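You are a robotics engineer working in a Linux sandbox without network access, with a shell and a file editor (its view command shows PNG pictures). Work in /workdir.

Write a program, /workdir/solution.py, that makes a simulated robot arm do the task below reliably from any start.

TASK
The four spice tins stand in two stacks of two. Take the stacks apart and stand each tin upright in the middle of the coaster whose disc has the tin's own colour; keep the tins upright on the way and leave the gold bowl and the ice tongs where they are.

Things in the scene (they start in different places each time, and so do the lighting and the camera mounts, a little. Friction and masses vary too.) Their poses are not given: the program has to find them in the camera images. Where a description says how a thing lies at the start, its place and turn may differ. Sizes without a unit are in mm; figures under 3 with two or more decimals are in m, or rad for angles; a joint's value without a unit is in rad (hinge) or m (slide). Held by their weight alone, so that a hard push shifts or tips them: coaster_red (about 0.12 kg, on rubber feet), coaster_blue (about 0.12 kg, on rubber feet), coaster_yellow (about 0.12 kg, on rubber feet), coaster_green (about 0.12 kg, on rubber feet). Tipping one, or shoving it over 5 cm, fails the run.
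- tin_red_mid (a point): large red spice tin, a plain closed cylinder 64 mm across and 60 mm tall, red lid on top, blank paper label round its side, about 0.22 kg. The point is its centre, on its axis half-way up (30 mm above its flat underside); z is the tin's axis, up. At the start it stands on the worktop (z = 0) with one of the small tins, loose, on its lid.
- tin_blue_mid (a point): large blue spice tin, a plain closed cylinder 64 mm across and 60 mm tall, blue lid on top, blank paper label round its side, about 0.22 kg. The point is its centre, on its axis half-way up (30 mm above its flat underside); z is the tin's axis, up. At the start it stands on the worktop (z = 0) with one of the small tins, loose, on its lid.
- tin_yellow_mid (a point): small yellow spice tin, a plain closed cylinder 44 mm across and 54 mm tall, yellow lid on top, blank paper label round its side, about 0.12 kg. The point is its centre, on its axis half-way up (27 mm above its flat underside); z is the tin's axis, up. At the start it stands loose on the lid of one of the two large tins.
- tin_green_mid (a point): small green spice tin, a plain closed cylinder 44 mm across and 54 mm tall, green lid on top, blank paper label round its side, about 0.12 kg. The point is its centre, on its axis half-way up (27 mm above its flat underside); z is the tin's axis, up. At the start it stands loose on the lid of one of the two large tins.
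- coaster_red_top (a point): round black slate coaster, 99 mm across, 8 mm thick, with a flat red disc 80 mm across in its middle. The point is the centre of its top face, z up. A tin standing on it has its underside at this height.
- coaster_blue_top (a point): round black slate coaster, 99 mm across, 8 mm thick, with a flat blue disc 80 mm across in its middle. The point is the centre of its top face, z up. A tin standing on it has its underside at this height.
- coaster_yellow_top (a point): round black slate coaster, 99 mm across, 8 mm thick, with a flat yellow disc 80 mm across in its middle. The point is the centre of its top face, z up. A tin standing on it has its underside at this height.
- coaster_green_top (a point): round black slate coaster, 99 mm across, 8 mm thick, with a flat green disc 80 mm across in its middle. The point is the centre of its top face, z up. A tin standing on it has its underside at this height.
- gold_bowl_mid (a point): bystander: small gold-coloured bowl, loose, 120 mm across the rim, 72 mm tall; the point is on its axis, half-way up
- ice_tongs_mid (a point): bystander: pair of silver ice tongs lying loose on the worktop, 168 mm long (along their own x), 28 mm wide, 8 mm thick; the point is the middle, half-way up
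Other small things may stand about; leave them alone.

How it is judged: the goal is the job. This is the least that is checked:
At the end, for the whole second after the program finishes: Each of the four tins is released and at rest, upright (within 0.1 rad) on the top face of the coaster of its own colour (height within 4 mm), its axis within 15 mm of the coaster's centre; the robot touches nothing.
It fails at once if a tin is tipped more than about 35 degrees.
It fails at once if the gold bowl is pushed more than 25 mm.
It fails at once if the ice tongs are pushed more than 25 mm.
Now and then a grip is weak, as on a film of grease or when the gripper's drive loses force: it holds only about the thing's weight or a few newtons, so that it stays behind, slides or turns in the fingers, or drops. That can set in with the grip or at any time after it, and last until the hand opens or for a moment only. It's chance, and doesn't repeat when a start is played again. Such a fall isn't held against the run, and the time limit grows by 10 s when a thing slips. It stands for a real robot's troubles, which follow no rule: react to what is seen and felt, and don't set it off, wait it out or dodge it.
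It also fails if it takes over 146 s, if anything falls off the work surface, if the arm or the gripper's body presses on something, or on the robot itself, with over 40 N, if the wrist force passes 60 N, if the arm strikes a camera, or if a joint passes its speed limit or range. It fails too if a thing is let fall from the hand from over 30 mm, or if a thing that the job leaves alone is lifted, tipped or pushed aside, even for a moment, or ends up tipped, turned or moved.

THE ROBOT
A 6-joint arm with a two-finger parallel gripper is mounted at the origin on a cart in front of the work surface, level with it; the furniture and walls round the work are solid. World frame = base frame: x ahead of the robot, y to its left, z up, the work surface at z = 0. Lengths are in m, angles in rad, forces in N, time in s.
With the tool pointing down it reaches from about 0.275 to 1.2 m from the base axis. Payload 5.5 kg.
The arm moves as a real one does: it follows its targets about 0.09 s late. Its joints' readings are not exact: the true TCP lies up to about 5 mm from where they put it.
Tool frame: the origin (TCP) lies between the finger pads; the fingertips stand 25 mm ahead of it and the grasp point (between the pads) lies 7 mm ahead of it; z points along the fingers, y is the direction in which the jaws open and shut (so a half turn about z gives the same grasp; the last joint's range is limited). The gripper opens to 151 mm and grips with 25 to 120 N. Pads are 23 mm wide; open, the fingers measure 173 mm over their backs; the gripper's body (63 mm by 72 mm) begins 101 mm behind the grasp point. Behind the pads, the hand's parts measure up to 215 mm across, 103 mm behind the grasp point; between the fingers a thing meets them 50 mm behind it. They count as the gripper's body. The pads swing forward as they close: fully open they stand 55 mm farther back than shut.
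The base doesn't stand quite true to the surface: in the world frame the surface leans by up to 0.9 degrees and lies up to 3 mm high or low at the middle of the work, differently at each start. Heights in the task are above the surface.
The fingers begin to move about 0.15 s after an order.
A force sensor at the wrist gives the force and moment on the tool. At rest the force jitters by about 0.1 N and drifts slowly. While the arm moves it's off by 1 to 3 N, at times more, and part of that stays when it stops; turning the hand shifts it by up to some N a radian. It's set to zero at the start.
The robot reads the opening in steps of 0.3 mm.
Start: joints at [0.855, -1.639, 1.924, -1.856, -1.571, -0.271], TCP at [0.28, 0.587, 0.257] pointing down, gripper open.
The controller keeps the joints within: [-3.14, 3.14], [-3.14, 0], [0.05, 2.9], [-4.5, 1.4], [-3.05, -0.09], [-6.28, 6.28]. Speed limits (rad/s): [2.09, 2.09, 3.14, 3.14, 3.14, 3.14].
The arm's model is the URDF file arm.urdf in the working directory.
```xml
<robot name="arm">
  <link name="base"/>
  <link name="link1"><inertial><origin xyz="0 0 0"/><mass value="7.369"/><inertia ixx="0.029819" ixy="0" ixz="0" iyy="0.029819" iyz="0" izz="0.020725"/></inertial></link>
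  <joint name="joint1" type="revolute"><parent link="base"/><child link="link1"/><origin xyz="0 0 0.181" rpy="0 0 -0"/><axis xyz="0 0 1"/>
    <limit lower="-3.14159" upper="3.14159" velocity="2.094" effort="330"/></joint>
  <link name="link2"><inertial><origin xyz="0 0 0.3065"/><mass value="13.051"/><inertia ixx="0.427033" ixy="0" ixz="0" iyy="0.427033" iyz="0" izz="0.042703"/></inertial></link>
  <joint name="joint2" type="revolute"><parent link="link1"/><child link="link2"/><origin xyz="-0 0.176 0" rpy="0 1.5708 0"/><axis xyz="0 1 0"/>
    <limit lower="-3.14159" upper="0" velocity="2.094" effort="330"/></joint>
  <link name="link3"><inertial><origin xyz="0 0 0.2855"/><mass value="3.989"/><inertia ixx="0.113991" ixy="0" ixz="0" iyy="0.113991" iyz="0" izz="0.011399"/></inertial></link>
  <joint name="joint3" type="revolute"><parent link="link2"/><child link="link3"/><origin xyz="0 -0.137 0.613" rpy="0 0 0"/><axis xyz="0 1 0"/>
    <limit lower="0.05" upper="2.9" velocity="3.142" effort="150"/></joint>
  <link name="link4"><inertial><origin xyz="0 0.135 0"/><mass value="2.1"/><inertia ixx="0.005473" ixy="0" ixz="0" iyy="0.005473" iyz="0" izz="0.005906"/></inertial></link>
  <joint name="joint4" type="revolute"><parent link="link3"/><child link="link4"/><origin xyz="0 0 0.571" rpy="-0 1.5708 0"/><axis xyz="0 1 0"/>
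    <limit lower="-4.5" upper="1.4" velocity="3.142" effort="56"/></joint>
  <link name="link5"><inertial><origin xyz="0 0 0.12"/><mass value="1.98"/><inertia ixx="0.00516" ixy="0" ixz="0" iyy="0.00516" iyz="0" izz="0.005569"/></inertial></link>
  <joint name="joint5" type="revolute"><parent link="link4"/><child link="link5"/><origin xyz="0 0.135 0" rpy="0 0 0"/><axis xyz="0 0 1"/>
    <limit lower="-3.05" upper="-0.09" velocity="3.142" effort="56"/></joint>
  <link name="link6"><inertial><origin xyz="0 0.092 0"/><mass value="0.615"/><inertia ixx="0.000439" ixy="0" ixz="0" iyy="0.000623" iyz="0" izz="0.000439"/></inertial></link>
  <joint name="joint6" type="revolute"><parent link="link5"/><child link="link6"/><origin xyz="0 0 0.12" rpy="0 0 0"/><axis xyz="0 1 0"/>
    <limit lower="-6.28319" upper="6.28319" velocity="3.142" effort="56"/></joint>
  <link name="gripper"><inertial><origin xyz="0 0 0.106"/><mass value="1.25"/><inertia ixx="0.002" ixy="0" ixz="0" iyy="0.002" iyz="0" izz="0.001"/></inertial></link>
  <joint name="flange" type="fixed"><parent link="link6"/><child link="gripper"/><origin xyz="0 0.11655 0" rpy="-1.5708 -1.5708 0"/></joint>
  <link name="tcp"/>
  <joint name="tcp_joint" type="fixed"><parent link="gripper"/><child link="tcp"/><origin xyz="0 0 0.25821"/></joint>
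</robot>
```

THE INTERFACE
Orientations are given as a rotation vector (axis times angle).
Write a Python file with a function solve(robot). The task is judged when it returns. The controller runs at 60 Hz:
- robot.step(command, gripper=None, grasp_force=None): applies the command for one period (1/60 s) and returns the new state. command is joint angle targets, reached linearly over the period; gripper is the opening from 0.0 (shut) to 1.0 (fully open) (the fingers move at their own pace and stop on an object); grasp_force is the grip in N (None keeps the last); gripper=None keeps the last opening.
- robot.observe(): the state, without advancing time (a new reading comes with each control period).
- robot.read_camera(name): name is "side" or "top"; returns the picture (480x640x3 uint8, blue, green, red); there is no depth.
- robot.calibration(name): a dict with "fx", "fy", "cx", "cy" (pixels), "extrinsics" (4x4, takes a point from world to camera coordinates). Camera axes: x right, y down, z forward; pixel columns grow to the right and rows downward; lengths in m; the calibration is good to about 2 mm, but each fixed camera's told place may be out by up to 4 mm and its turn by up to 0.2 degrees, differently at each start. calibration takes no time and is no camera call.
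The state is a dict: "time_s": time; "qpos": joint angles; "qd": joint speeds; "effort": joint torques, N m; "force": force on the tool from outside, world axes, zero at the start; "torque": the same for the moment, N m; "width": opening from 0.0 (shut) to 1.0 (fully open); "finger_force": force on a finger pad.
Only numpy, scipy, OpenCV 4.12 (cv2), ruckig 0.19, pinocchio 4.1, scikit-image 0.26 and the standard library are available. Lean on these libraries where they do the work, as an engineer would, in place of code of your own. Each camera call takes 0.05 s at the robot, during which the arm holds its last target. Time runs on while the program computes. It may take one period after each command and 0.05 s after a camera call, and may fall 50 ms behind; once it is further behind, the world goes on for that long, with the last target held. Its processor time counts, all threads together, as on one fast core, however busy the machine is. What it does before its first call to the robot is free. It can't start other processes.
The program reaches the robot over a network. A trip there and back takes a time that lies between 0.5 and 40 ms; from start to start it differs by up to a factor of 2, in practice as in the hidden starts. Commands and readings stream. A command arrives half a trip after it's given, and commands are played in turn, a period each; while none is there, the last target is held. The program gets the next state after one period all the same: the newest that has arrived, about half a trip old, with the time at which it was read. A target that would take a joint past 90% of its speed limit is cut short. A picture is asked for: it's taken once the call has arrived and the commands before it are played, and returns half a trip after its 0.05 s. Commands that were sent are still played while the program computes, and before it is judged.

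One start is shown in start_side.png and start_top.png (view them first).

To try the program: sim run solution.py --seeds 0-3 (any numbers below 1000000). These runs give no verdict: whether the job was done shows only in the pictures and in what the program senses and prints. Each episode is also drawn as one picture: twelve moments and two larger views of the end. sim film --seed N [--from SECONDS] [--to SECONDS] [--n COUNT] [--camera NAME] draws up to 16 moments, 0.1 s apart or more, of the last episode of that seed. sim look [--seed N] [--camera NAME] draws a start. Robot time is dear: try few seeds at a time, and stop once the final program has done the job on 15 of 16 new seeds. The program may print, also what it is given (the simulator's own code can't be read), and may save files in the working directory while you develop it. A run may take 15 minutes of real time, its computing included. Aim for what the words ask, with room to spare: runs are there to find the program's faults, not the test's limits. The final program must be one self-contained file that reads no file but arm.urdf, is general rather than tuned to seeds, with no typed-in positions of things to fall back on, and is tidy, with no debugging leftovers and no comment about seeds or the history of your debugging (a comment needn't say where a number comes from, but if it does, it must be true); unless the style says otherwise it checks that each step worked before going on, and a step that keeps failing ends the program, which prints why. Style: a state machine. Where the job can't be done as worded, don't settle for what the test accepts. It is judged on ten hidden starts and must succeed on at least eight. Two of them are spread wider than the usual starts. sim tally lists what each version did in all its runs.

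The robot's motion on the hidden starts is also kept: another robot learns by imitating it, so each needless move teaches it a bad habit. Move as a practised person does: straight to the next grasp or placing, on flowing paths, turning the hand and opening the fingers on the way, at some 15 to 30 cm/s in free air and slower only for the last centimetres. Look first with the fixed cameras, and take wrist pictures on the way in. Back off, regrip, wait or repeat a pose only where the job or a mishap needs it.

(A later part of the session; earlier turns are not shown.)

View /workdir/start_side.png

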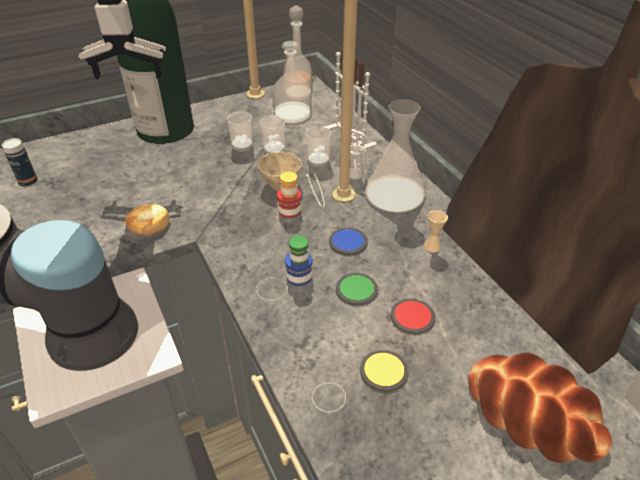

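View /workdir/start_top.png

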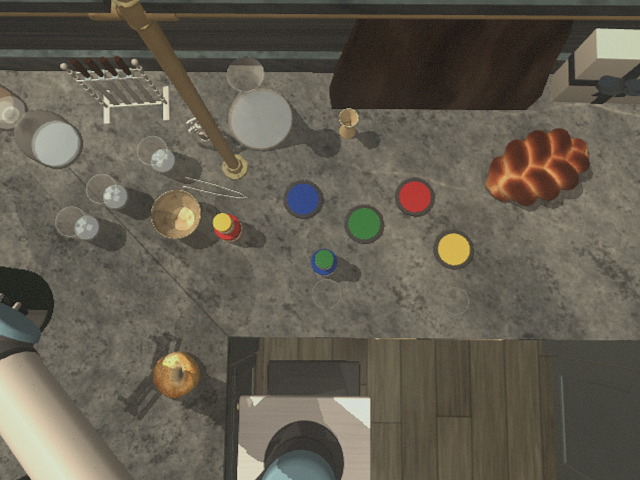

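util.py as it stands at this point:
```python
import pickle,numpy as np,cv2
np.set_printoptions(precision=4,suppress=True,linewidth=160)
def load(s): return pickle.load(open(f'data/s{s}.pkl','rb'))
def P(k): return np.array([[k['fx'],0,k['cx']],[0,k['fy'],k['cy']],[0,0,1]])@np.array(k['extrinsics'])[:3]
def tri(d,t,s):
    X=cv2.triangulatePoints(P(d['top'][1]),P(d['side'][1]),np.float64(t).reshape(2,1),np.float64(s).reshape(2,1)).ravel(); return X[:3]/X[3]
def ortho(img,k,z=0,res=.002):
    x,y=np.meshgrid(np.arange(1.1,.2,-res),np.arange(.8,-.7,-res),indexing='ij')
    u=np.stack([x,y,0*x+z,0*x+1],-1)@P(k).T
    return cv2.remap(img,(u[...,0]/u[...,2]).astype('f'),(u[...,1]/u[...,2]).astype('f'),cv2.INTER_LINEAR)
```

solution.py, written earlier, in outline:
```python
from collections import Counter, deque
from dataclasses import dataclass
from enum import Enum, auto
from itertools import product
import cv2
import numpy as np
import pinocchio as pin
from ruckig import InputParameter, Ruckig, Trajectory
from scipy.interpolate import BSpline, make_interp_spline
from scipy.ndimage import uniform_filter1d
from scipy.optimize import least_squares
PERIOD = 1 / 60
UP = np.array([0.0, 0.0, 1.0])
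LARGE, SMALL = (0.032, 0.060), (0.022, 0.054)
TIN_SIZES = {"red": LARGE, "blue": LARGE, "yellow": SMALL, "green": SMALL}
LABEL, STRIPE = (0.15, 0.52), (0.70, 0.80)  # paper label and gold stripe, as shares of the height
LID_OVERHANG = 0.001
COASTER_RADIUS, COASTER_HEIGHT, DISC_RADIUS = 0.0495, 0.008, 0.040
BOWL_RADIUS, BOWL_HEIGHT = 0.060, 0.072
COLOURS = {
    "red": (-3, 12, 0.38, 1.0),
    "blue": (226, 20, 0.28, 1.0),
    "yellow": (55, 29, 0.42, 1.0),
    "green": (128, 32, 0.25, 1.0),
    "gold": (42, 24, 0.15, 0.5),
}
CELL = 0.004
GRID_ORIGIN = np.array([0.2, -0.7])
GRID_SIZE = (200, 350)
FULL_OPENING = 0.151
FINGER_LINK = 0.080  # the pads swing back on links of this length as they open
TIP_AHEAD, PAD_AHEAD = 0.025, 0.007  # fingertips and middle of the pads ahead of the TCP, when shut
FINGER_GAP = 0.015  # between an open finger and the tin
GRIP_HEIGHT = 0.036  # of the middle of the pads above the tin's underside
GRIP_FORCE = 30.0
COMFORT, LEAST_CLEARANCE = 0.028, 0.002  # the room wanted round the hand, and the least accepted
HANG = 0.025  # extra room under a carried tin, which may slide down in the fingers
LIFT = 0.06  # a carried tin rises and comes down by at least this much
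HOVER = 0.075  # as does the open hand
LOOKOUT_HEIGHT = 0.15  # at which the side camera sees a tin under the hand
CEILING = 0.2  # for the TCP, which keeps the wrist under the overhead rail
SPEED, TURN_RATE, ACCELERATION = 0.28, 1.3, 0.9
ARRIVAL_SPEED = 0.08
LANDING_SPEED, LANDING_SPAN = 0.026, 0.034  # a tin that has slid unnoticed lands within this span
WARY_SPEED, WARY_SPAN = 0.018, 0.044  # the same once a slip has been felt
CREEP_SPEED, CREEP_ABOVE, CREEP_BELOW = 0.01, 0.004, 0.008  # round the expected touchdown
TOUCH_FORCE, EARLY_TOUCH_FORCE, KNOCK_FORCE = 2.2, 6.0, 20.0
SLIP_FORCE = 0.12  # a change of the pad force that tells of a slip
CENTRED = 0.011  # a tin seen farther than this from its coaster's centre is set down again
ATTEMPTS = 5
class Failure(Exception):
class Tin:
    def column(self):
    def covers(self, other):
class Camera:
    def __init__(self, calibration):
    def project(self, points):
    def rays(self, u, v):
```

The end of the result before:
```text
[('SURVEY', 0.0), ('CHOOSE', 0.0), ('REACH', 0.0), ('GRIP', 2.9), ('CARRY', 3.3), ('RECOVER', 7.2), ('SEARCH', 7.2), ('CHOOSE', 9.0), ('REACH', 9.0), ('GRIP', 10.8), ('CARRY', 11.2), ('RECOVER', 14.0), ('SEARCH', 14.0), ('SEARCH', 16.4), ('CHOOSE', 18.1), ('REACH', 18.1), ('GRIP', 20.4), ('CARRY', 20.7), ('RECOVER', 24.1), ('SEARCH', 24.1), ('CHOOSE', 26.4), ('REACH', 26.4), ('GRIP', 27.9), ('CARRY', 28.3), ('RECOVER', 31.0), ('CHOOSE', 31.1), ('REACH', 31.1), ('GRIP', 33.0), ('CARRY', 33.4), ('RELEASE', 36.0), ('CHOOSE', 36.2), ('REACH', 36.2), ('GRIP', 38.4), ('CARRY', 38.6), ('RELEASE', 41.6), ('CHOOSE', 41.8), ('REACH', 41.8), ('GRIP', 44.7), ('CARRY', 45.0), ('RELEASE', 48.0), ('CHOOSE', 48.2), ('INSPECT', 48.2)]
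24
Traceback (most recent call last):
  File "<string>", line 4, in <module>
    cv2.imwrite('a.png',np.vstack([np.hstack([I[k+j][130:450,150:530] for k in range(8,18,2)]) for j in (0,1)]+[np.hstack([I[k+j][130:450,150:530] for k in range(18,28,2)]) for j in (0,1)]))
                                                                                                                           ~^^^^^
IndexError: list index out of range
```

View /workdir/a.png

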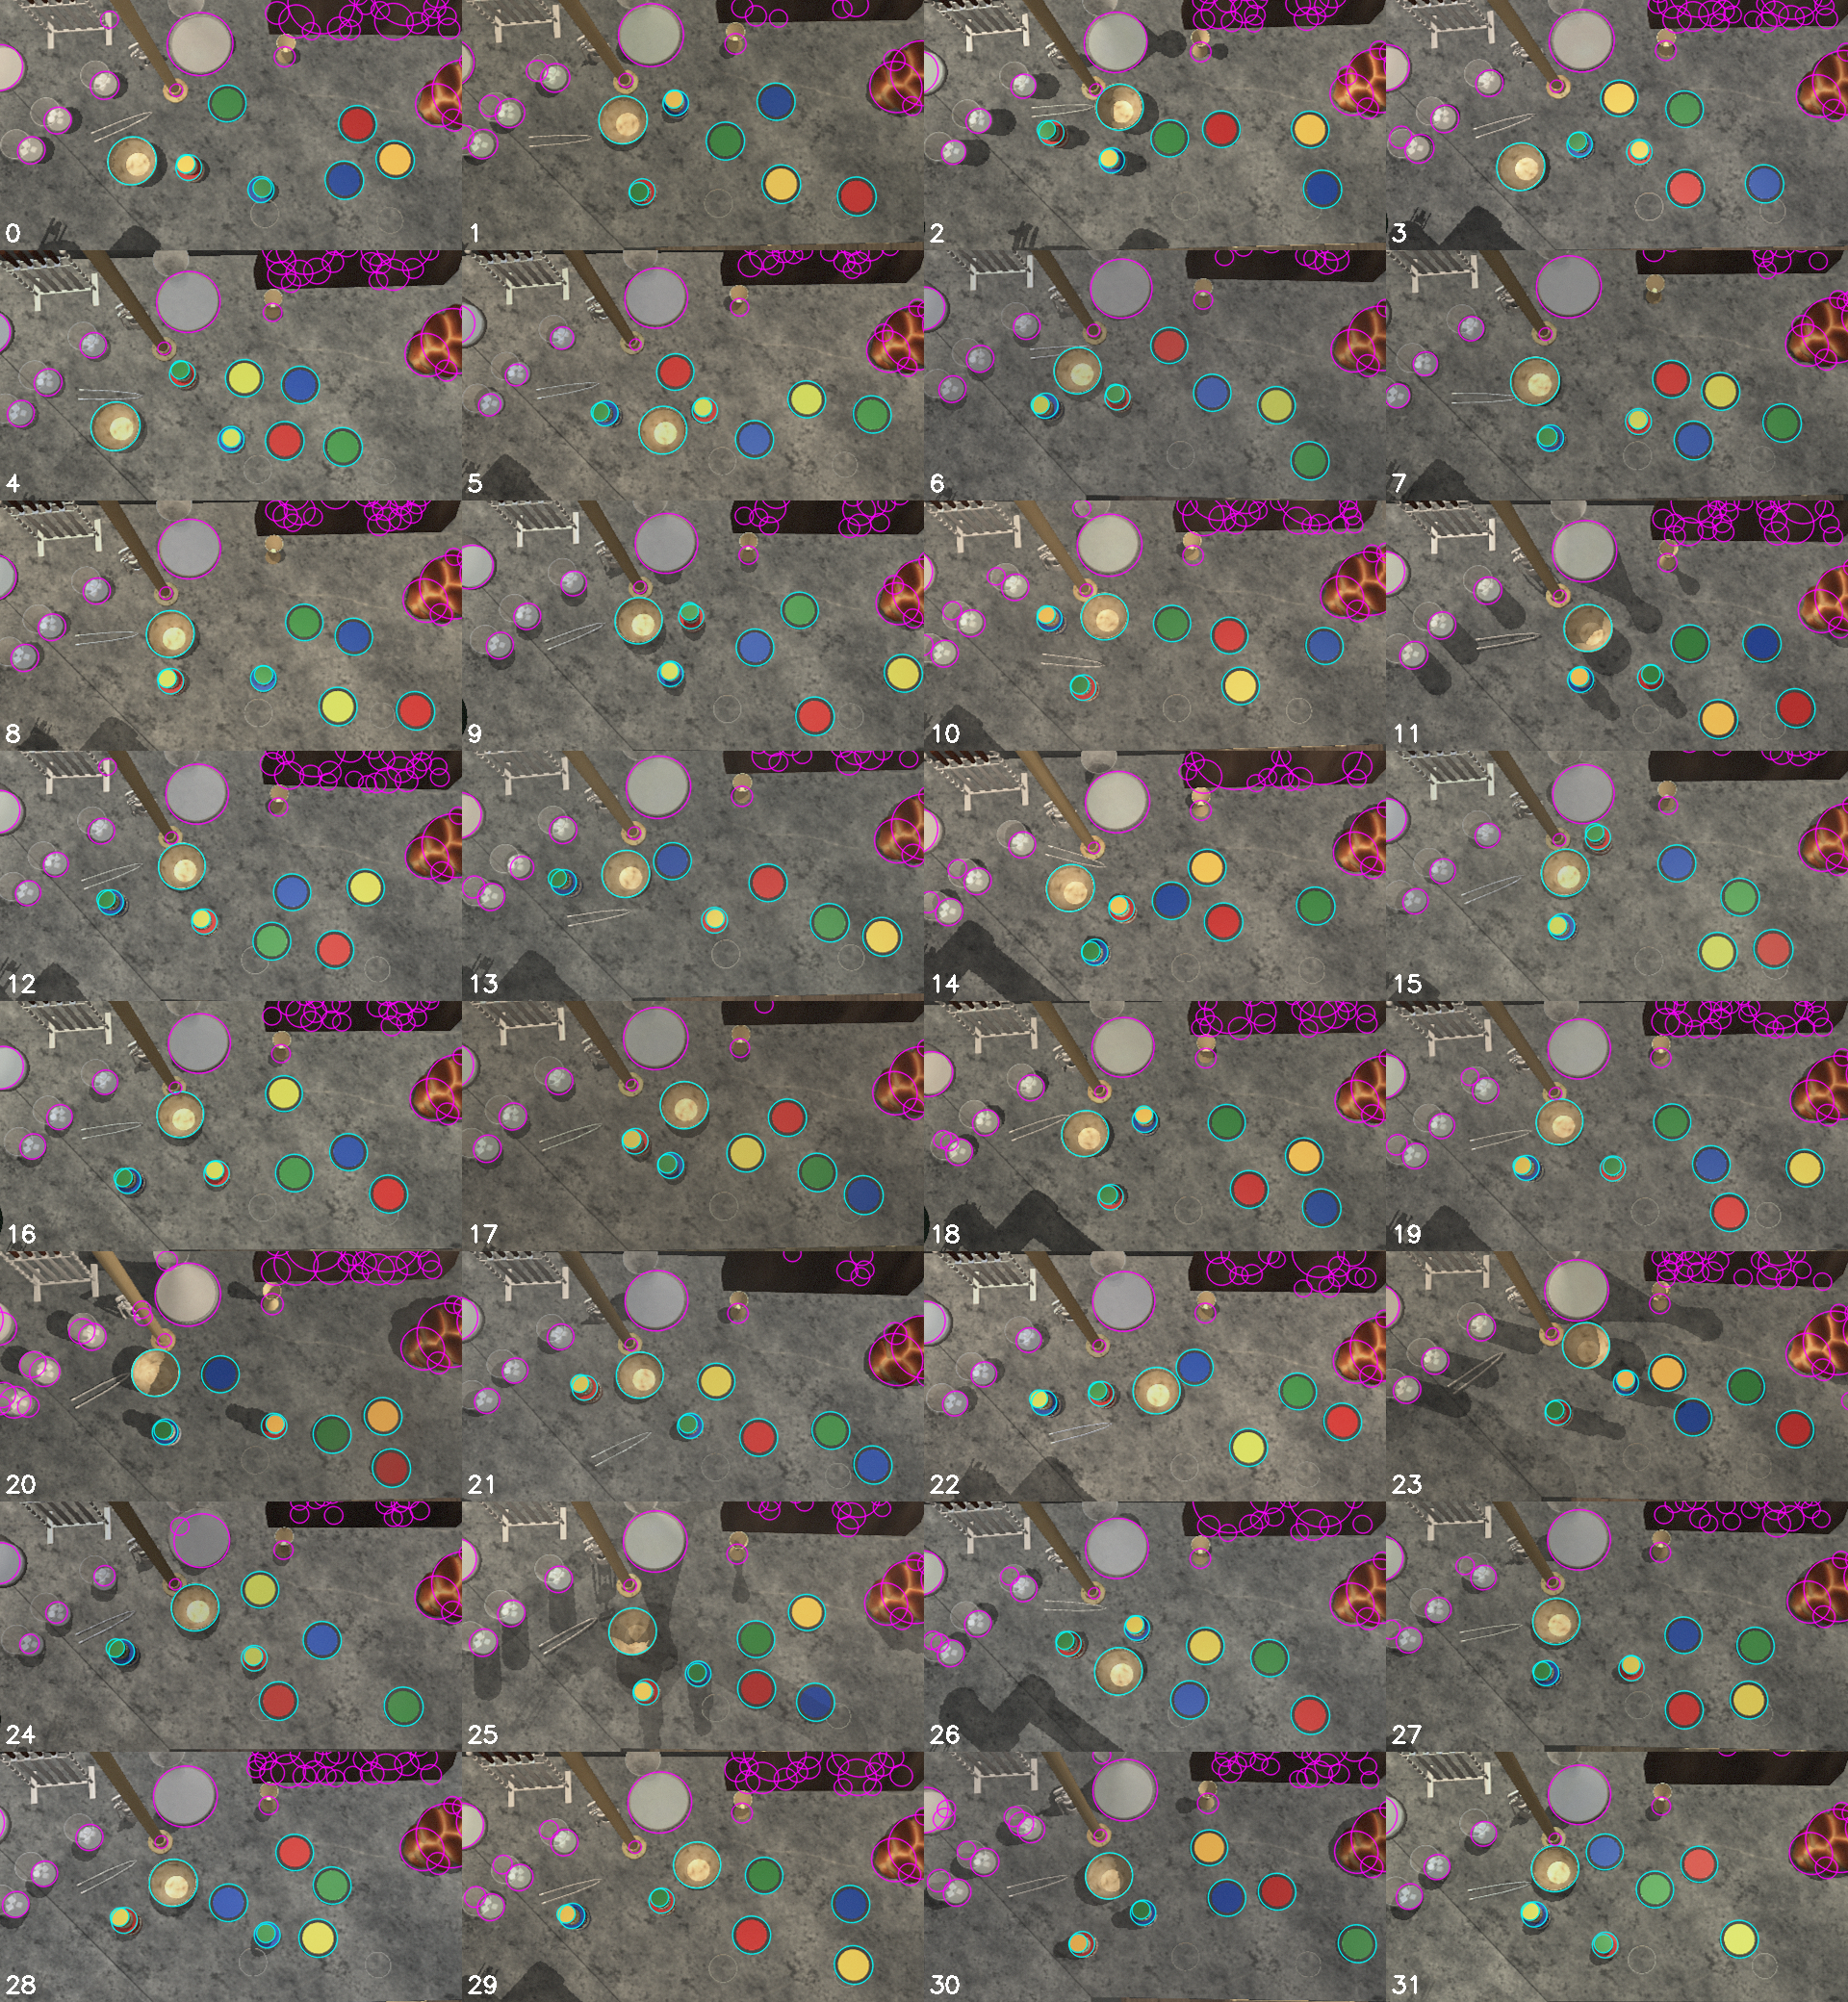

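```bash
cd /workdir; cat > tsearch.py <<'E'
from util import *
L=pickle.load(open('data/log_502010.pkl','rb'));I=[i for n,i in L['im']]
cv2.imwrite('a.png',np.vstack([np.hstack([I[k+j][130:450,150:530] for k in (4,8,10,14)]) for j in (0,1)]))
from solution import *
C={c:Camera(k) for c,k in L['cal'].items()};V=[View(C[n],im) for n,im in L['im']];sc=Scene(V[:2]);f=sc.fit_tin
def g(*a):
    r=f(*a);print('  ',a[2],r);return r
sc.fit_tin=g
for k,t in ((4,2),(8,3),(10,3),(14,0)): print(k,sc.search(V[k:k+2],sc.tins[t]))
E
python3 tsearch.py
```

View /workdir/a.png

```text
   [ 0.5214 -0.4053  0.0079] (array([ 0.5296, -0.3975, -0.0151]), array([0., 0.]))
   [ 0.5214 -0.3653  0.0079] (array([ 0.5292, -0.3654, -0.0121]), array([0.   , 0.004]))
   [ 0.5614 -0.4053  0.0079] (array([ 0.5572, -0.3988, -0.0088]), array([0., 0.]))
   [ 0.5614 -0.3653  0.0079] (array([ 0.5545, -0.3698,  0.0064]), array([0.    , 0.0023]))
   [ 0.444  -0.384  -0.0001] (array([ 0.4453, -0.3844, -0.0005]), array([0.993 , 0.9938]))
   [ 0.692  -0.58    0.0592] (array([ 0.6921, -0.58  ,  0.0591]), array([0.1189, 0.188 ]))
   [ 0.4453 -0.3844 -0.0005] (array([ 0.4453, -0.3844, -0.0005]), array([0.993 , 0.9938]))
4 [ 0.4453 -0.3844 -0.0005]
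   [0.669  0.0315 0.0095] (array([0.6694, 0.0399, 0.0078]), array([0.0667, 0.9896]))
   [0.669  0.0715 0.0095] (array([0.6739, 0.0638, 0.0042]), array([0.0167, 0.4858]))
   [0.709  0.0315 0.0095] (array([0.6988, 0.0405, 0.0025]), array([0.   , 0.271]))
   [0.709  0.0715 0.0095] (array([0.6976, 0.0635, 0.0167]), array([0.   , 0.136]))
   [0.672  0.044  0.0015] (array([0.6698, 0.0405, 0.0072]), array([0.0667, 0.9897]))
   [0.384  0.668  0.0637] (array([0.384 , 0.6678, 0.0638]), array([0.5552, 0.7542]))
   [0.384  0.6678 0.0638] (array([0.384 , 0.6677, 0.0639]), array([0.5552, 0.7542]))
8 None
   [0.669  0.0315 0.0095] (array([0.6698, 0.0407, 0.0071]), array([0.0667, 0.9897]))
   [0.669  0.0715 0.0095] (array([0.6722, 0.0619, 0.0061]), array([0.05  , 0.4798]))
   [0.709  0.0315 0.0095] (array([0.6994, 0.0407, 0.0014]), array([0.    , 0.2489]))
   [0.709  0.0715 0.0095] (array([0.6976, 0.0635, 0.0167]), array([0.    , 0.1324]))
   [0.672  0.044  0.0015] (array([0.6699, 0.0409, 0.0069]), array([0.0667, 0.9896]))
   [ 0.2    -0.7     0.0587] (array([ 0.1102, -1.0811, -0.7252]), array([0., 0.]))
   [0.6698 0.0407 0.0071] (array([0.6698, 0.0407, 0.0071]), array([0.0667, 0.9896]))
10 [0.6698 0.0407 0.0071]
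   [ 0.615  -0.3098  0.0083] (array([ 0.6258, -0.2967, -0.0231]), array([0.    , 0.1209]))
   [ 0.615  -0.2698  0.0083] (array([ 0.6244, -0.254 , -0.0062]), array([0.6667, 0.3344]))
   [ 0.655  -0.3098  0.0083] (array([ 0.6537, -0.3034, -0.003 ]), array([0.0036, 0.    ]))
   [ 0.655  -0.2698  0.0083] (array([ 0.6441, -0.2574,  0.0084]), array([0.4367, 0.2564]))
   [ 0.632  -0.216   0.0005] (array([ 0.6348, -0.2165,  0.0027]), array([1.    , 0.8954]))
   [ 0.6    -0.268   0.0603] (array([ 0.6091, -0.2521,  0.049 ]), array([0.5092, 0.8075]))
   [ 0.6348 -0.2165  0.0027] (array([ 0.6348, -0.2165,  0.0028]), array([1.    , 0.8986]))
14 [ 0.6348 -0.2165  0.0028]
```

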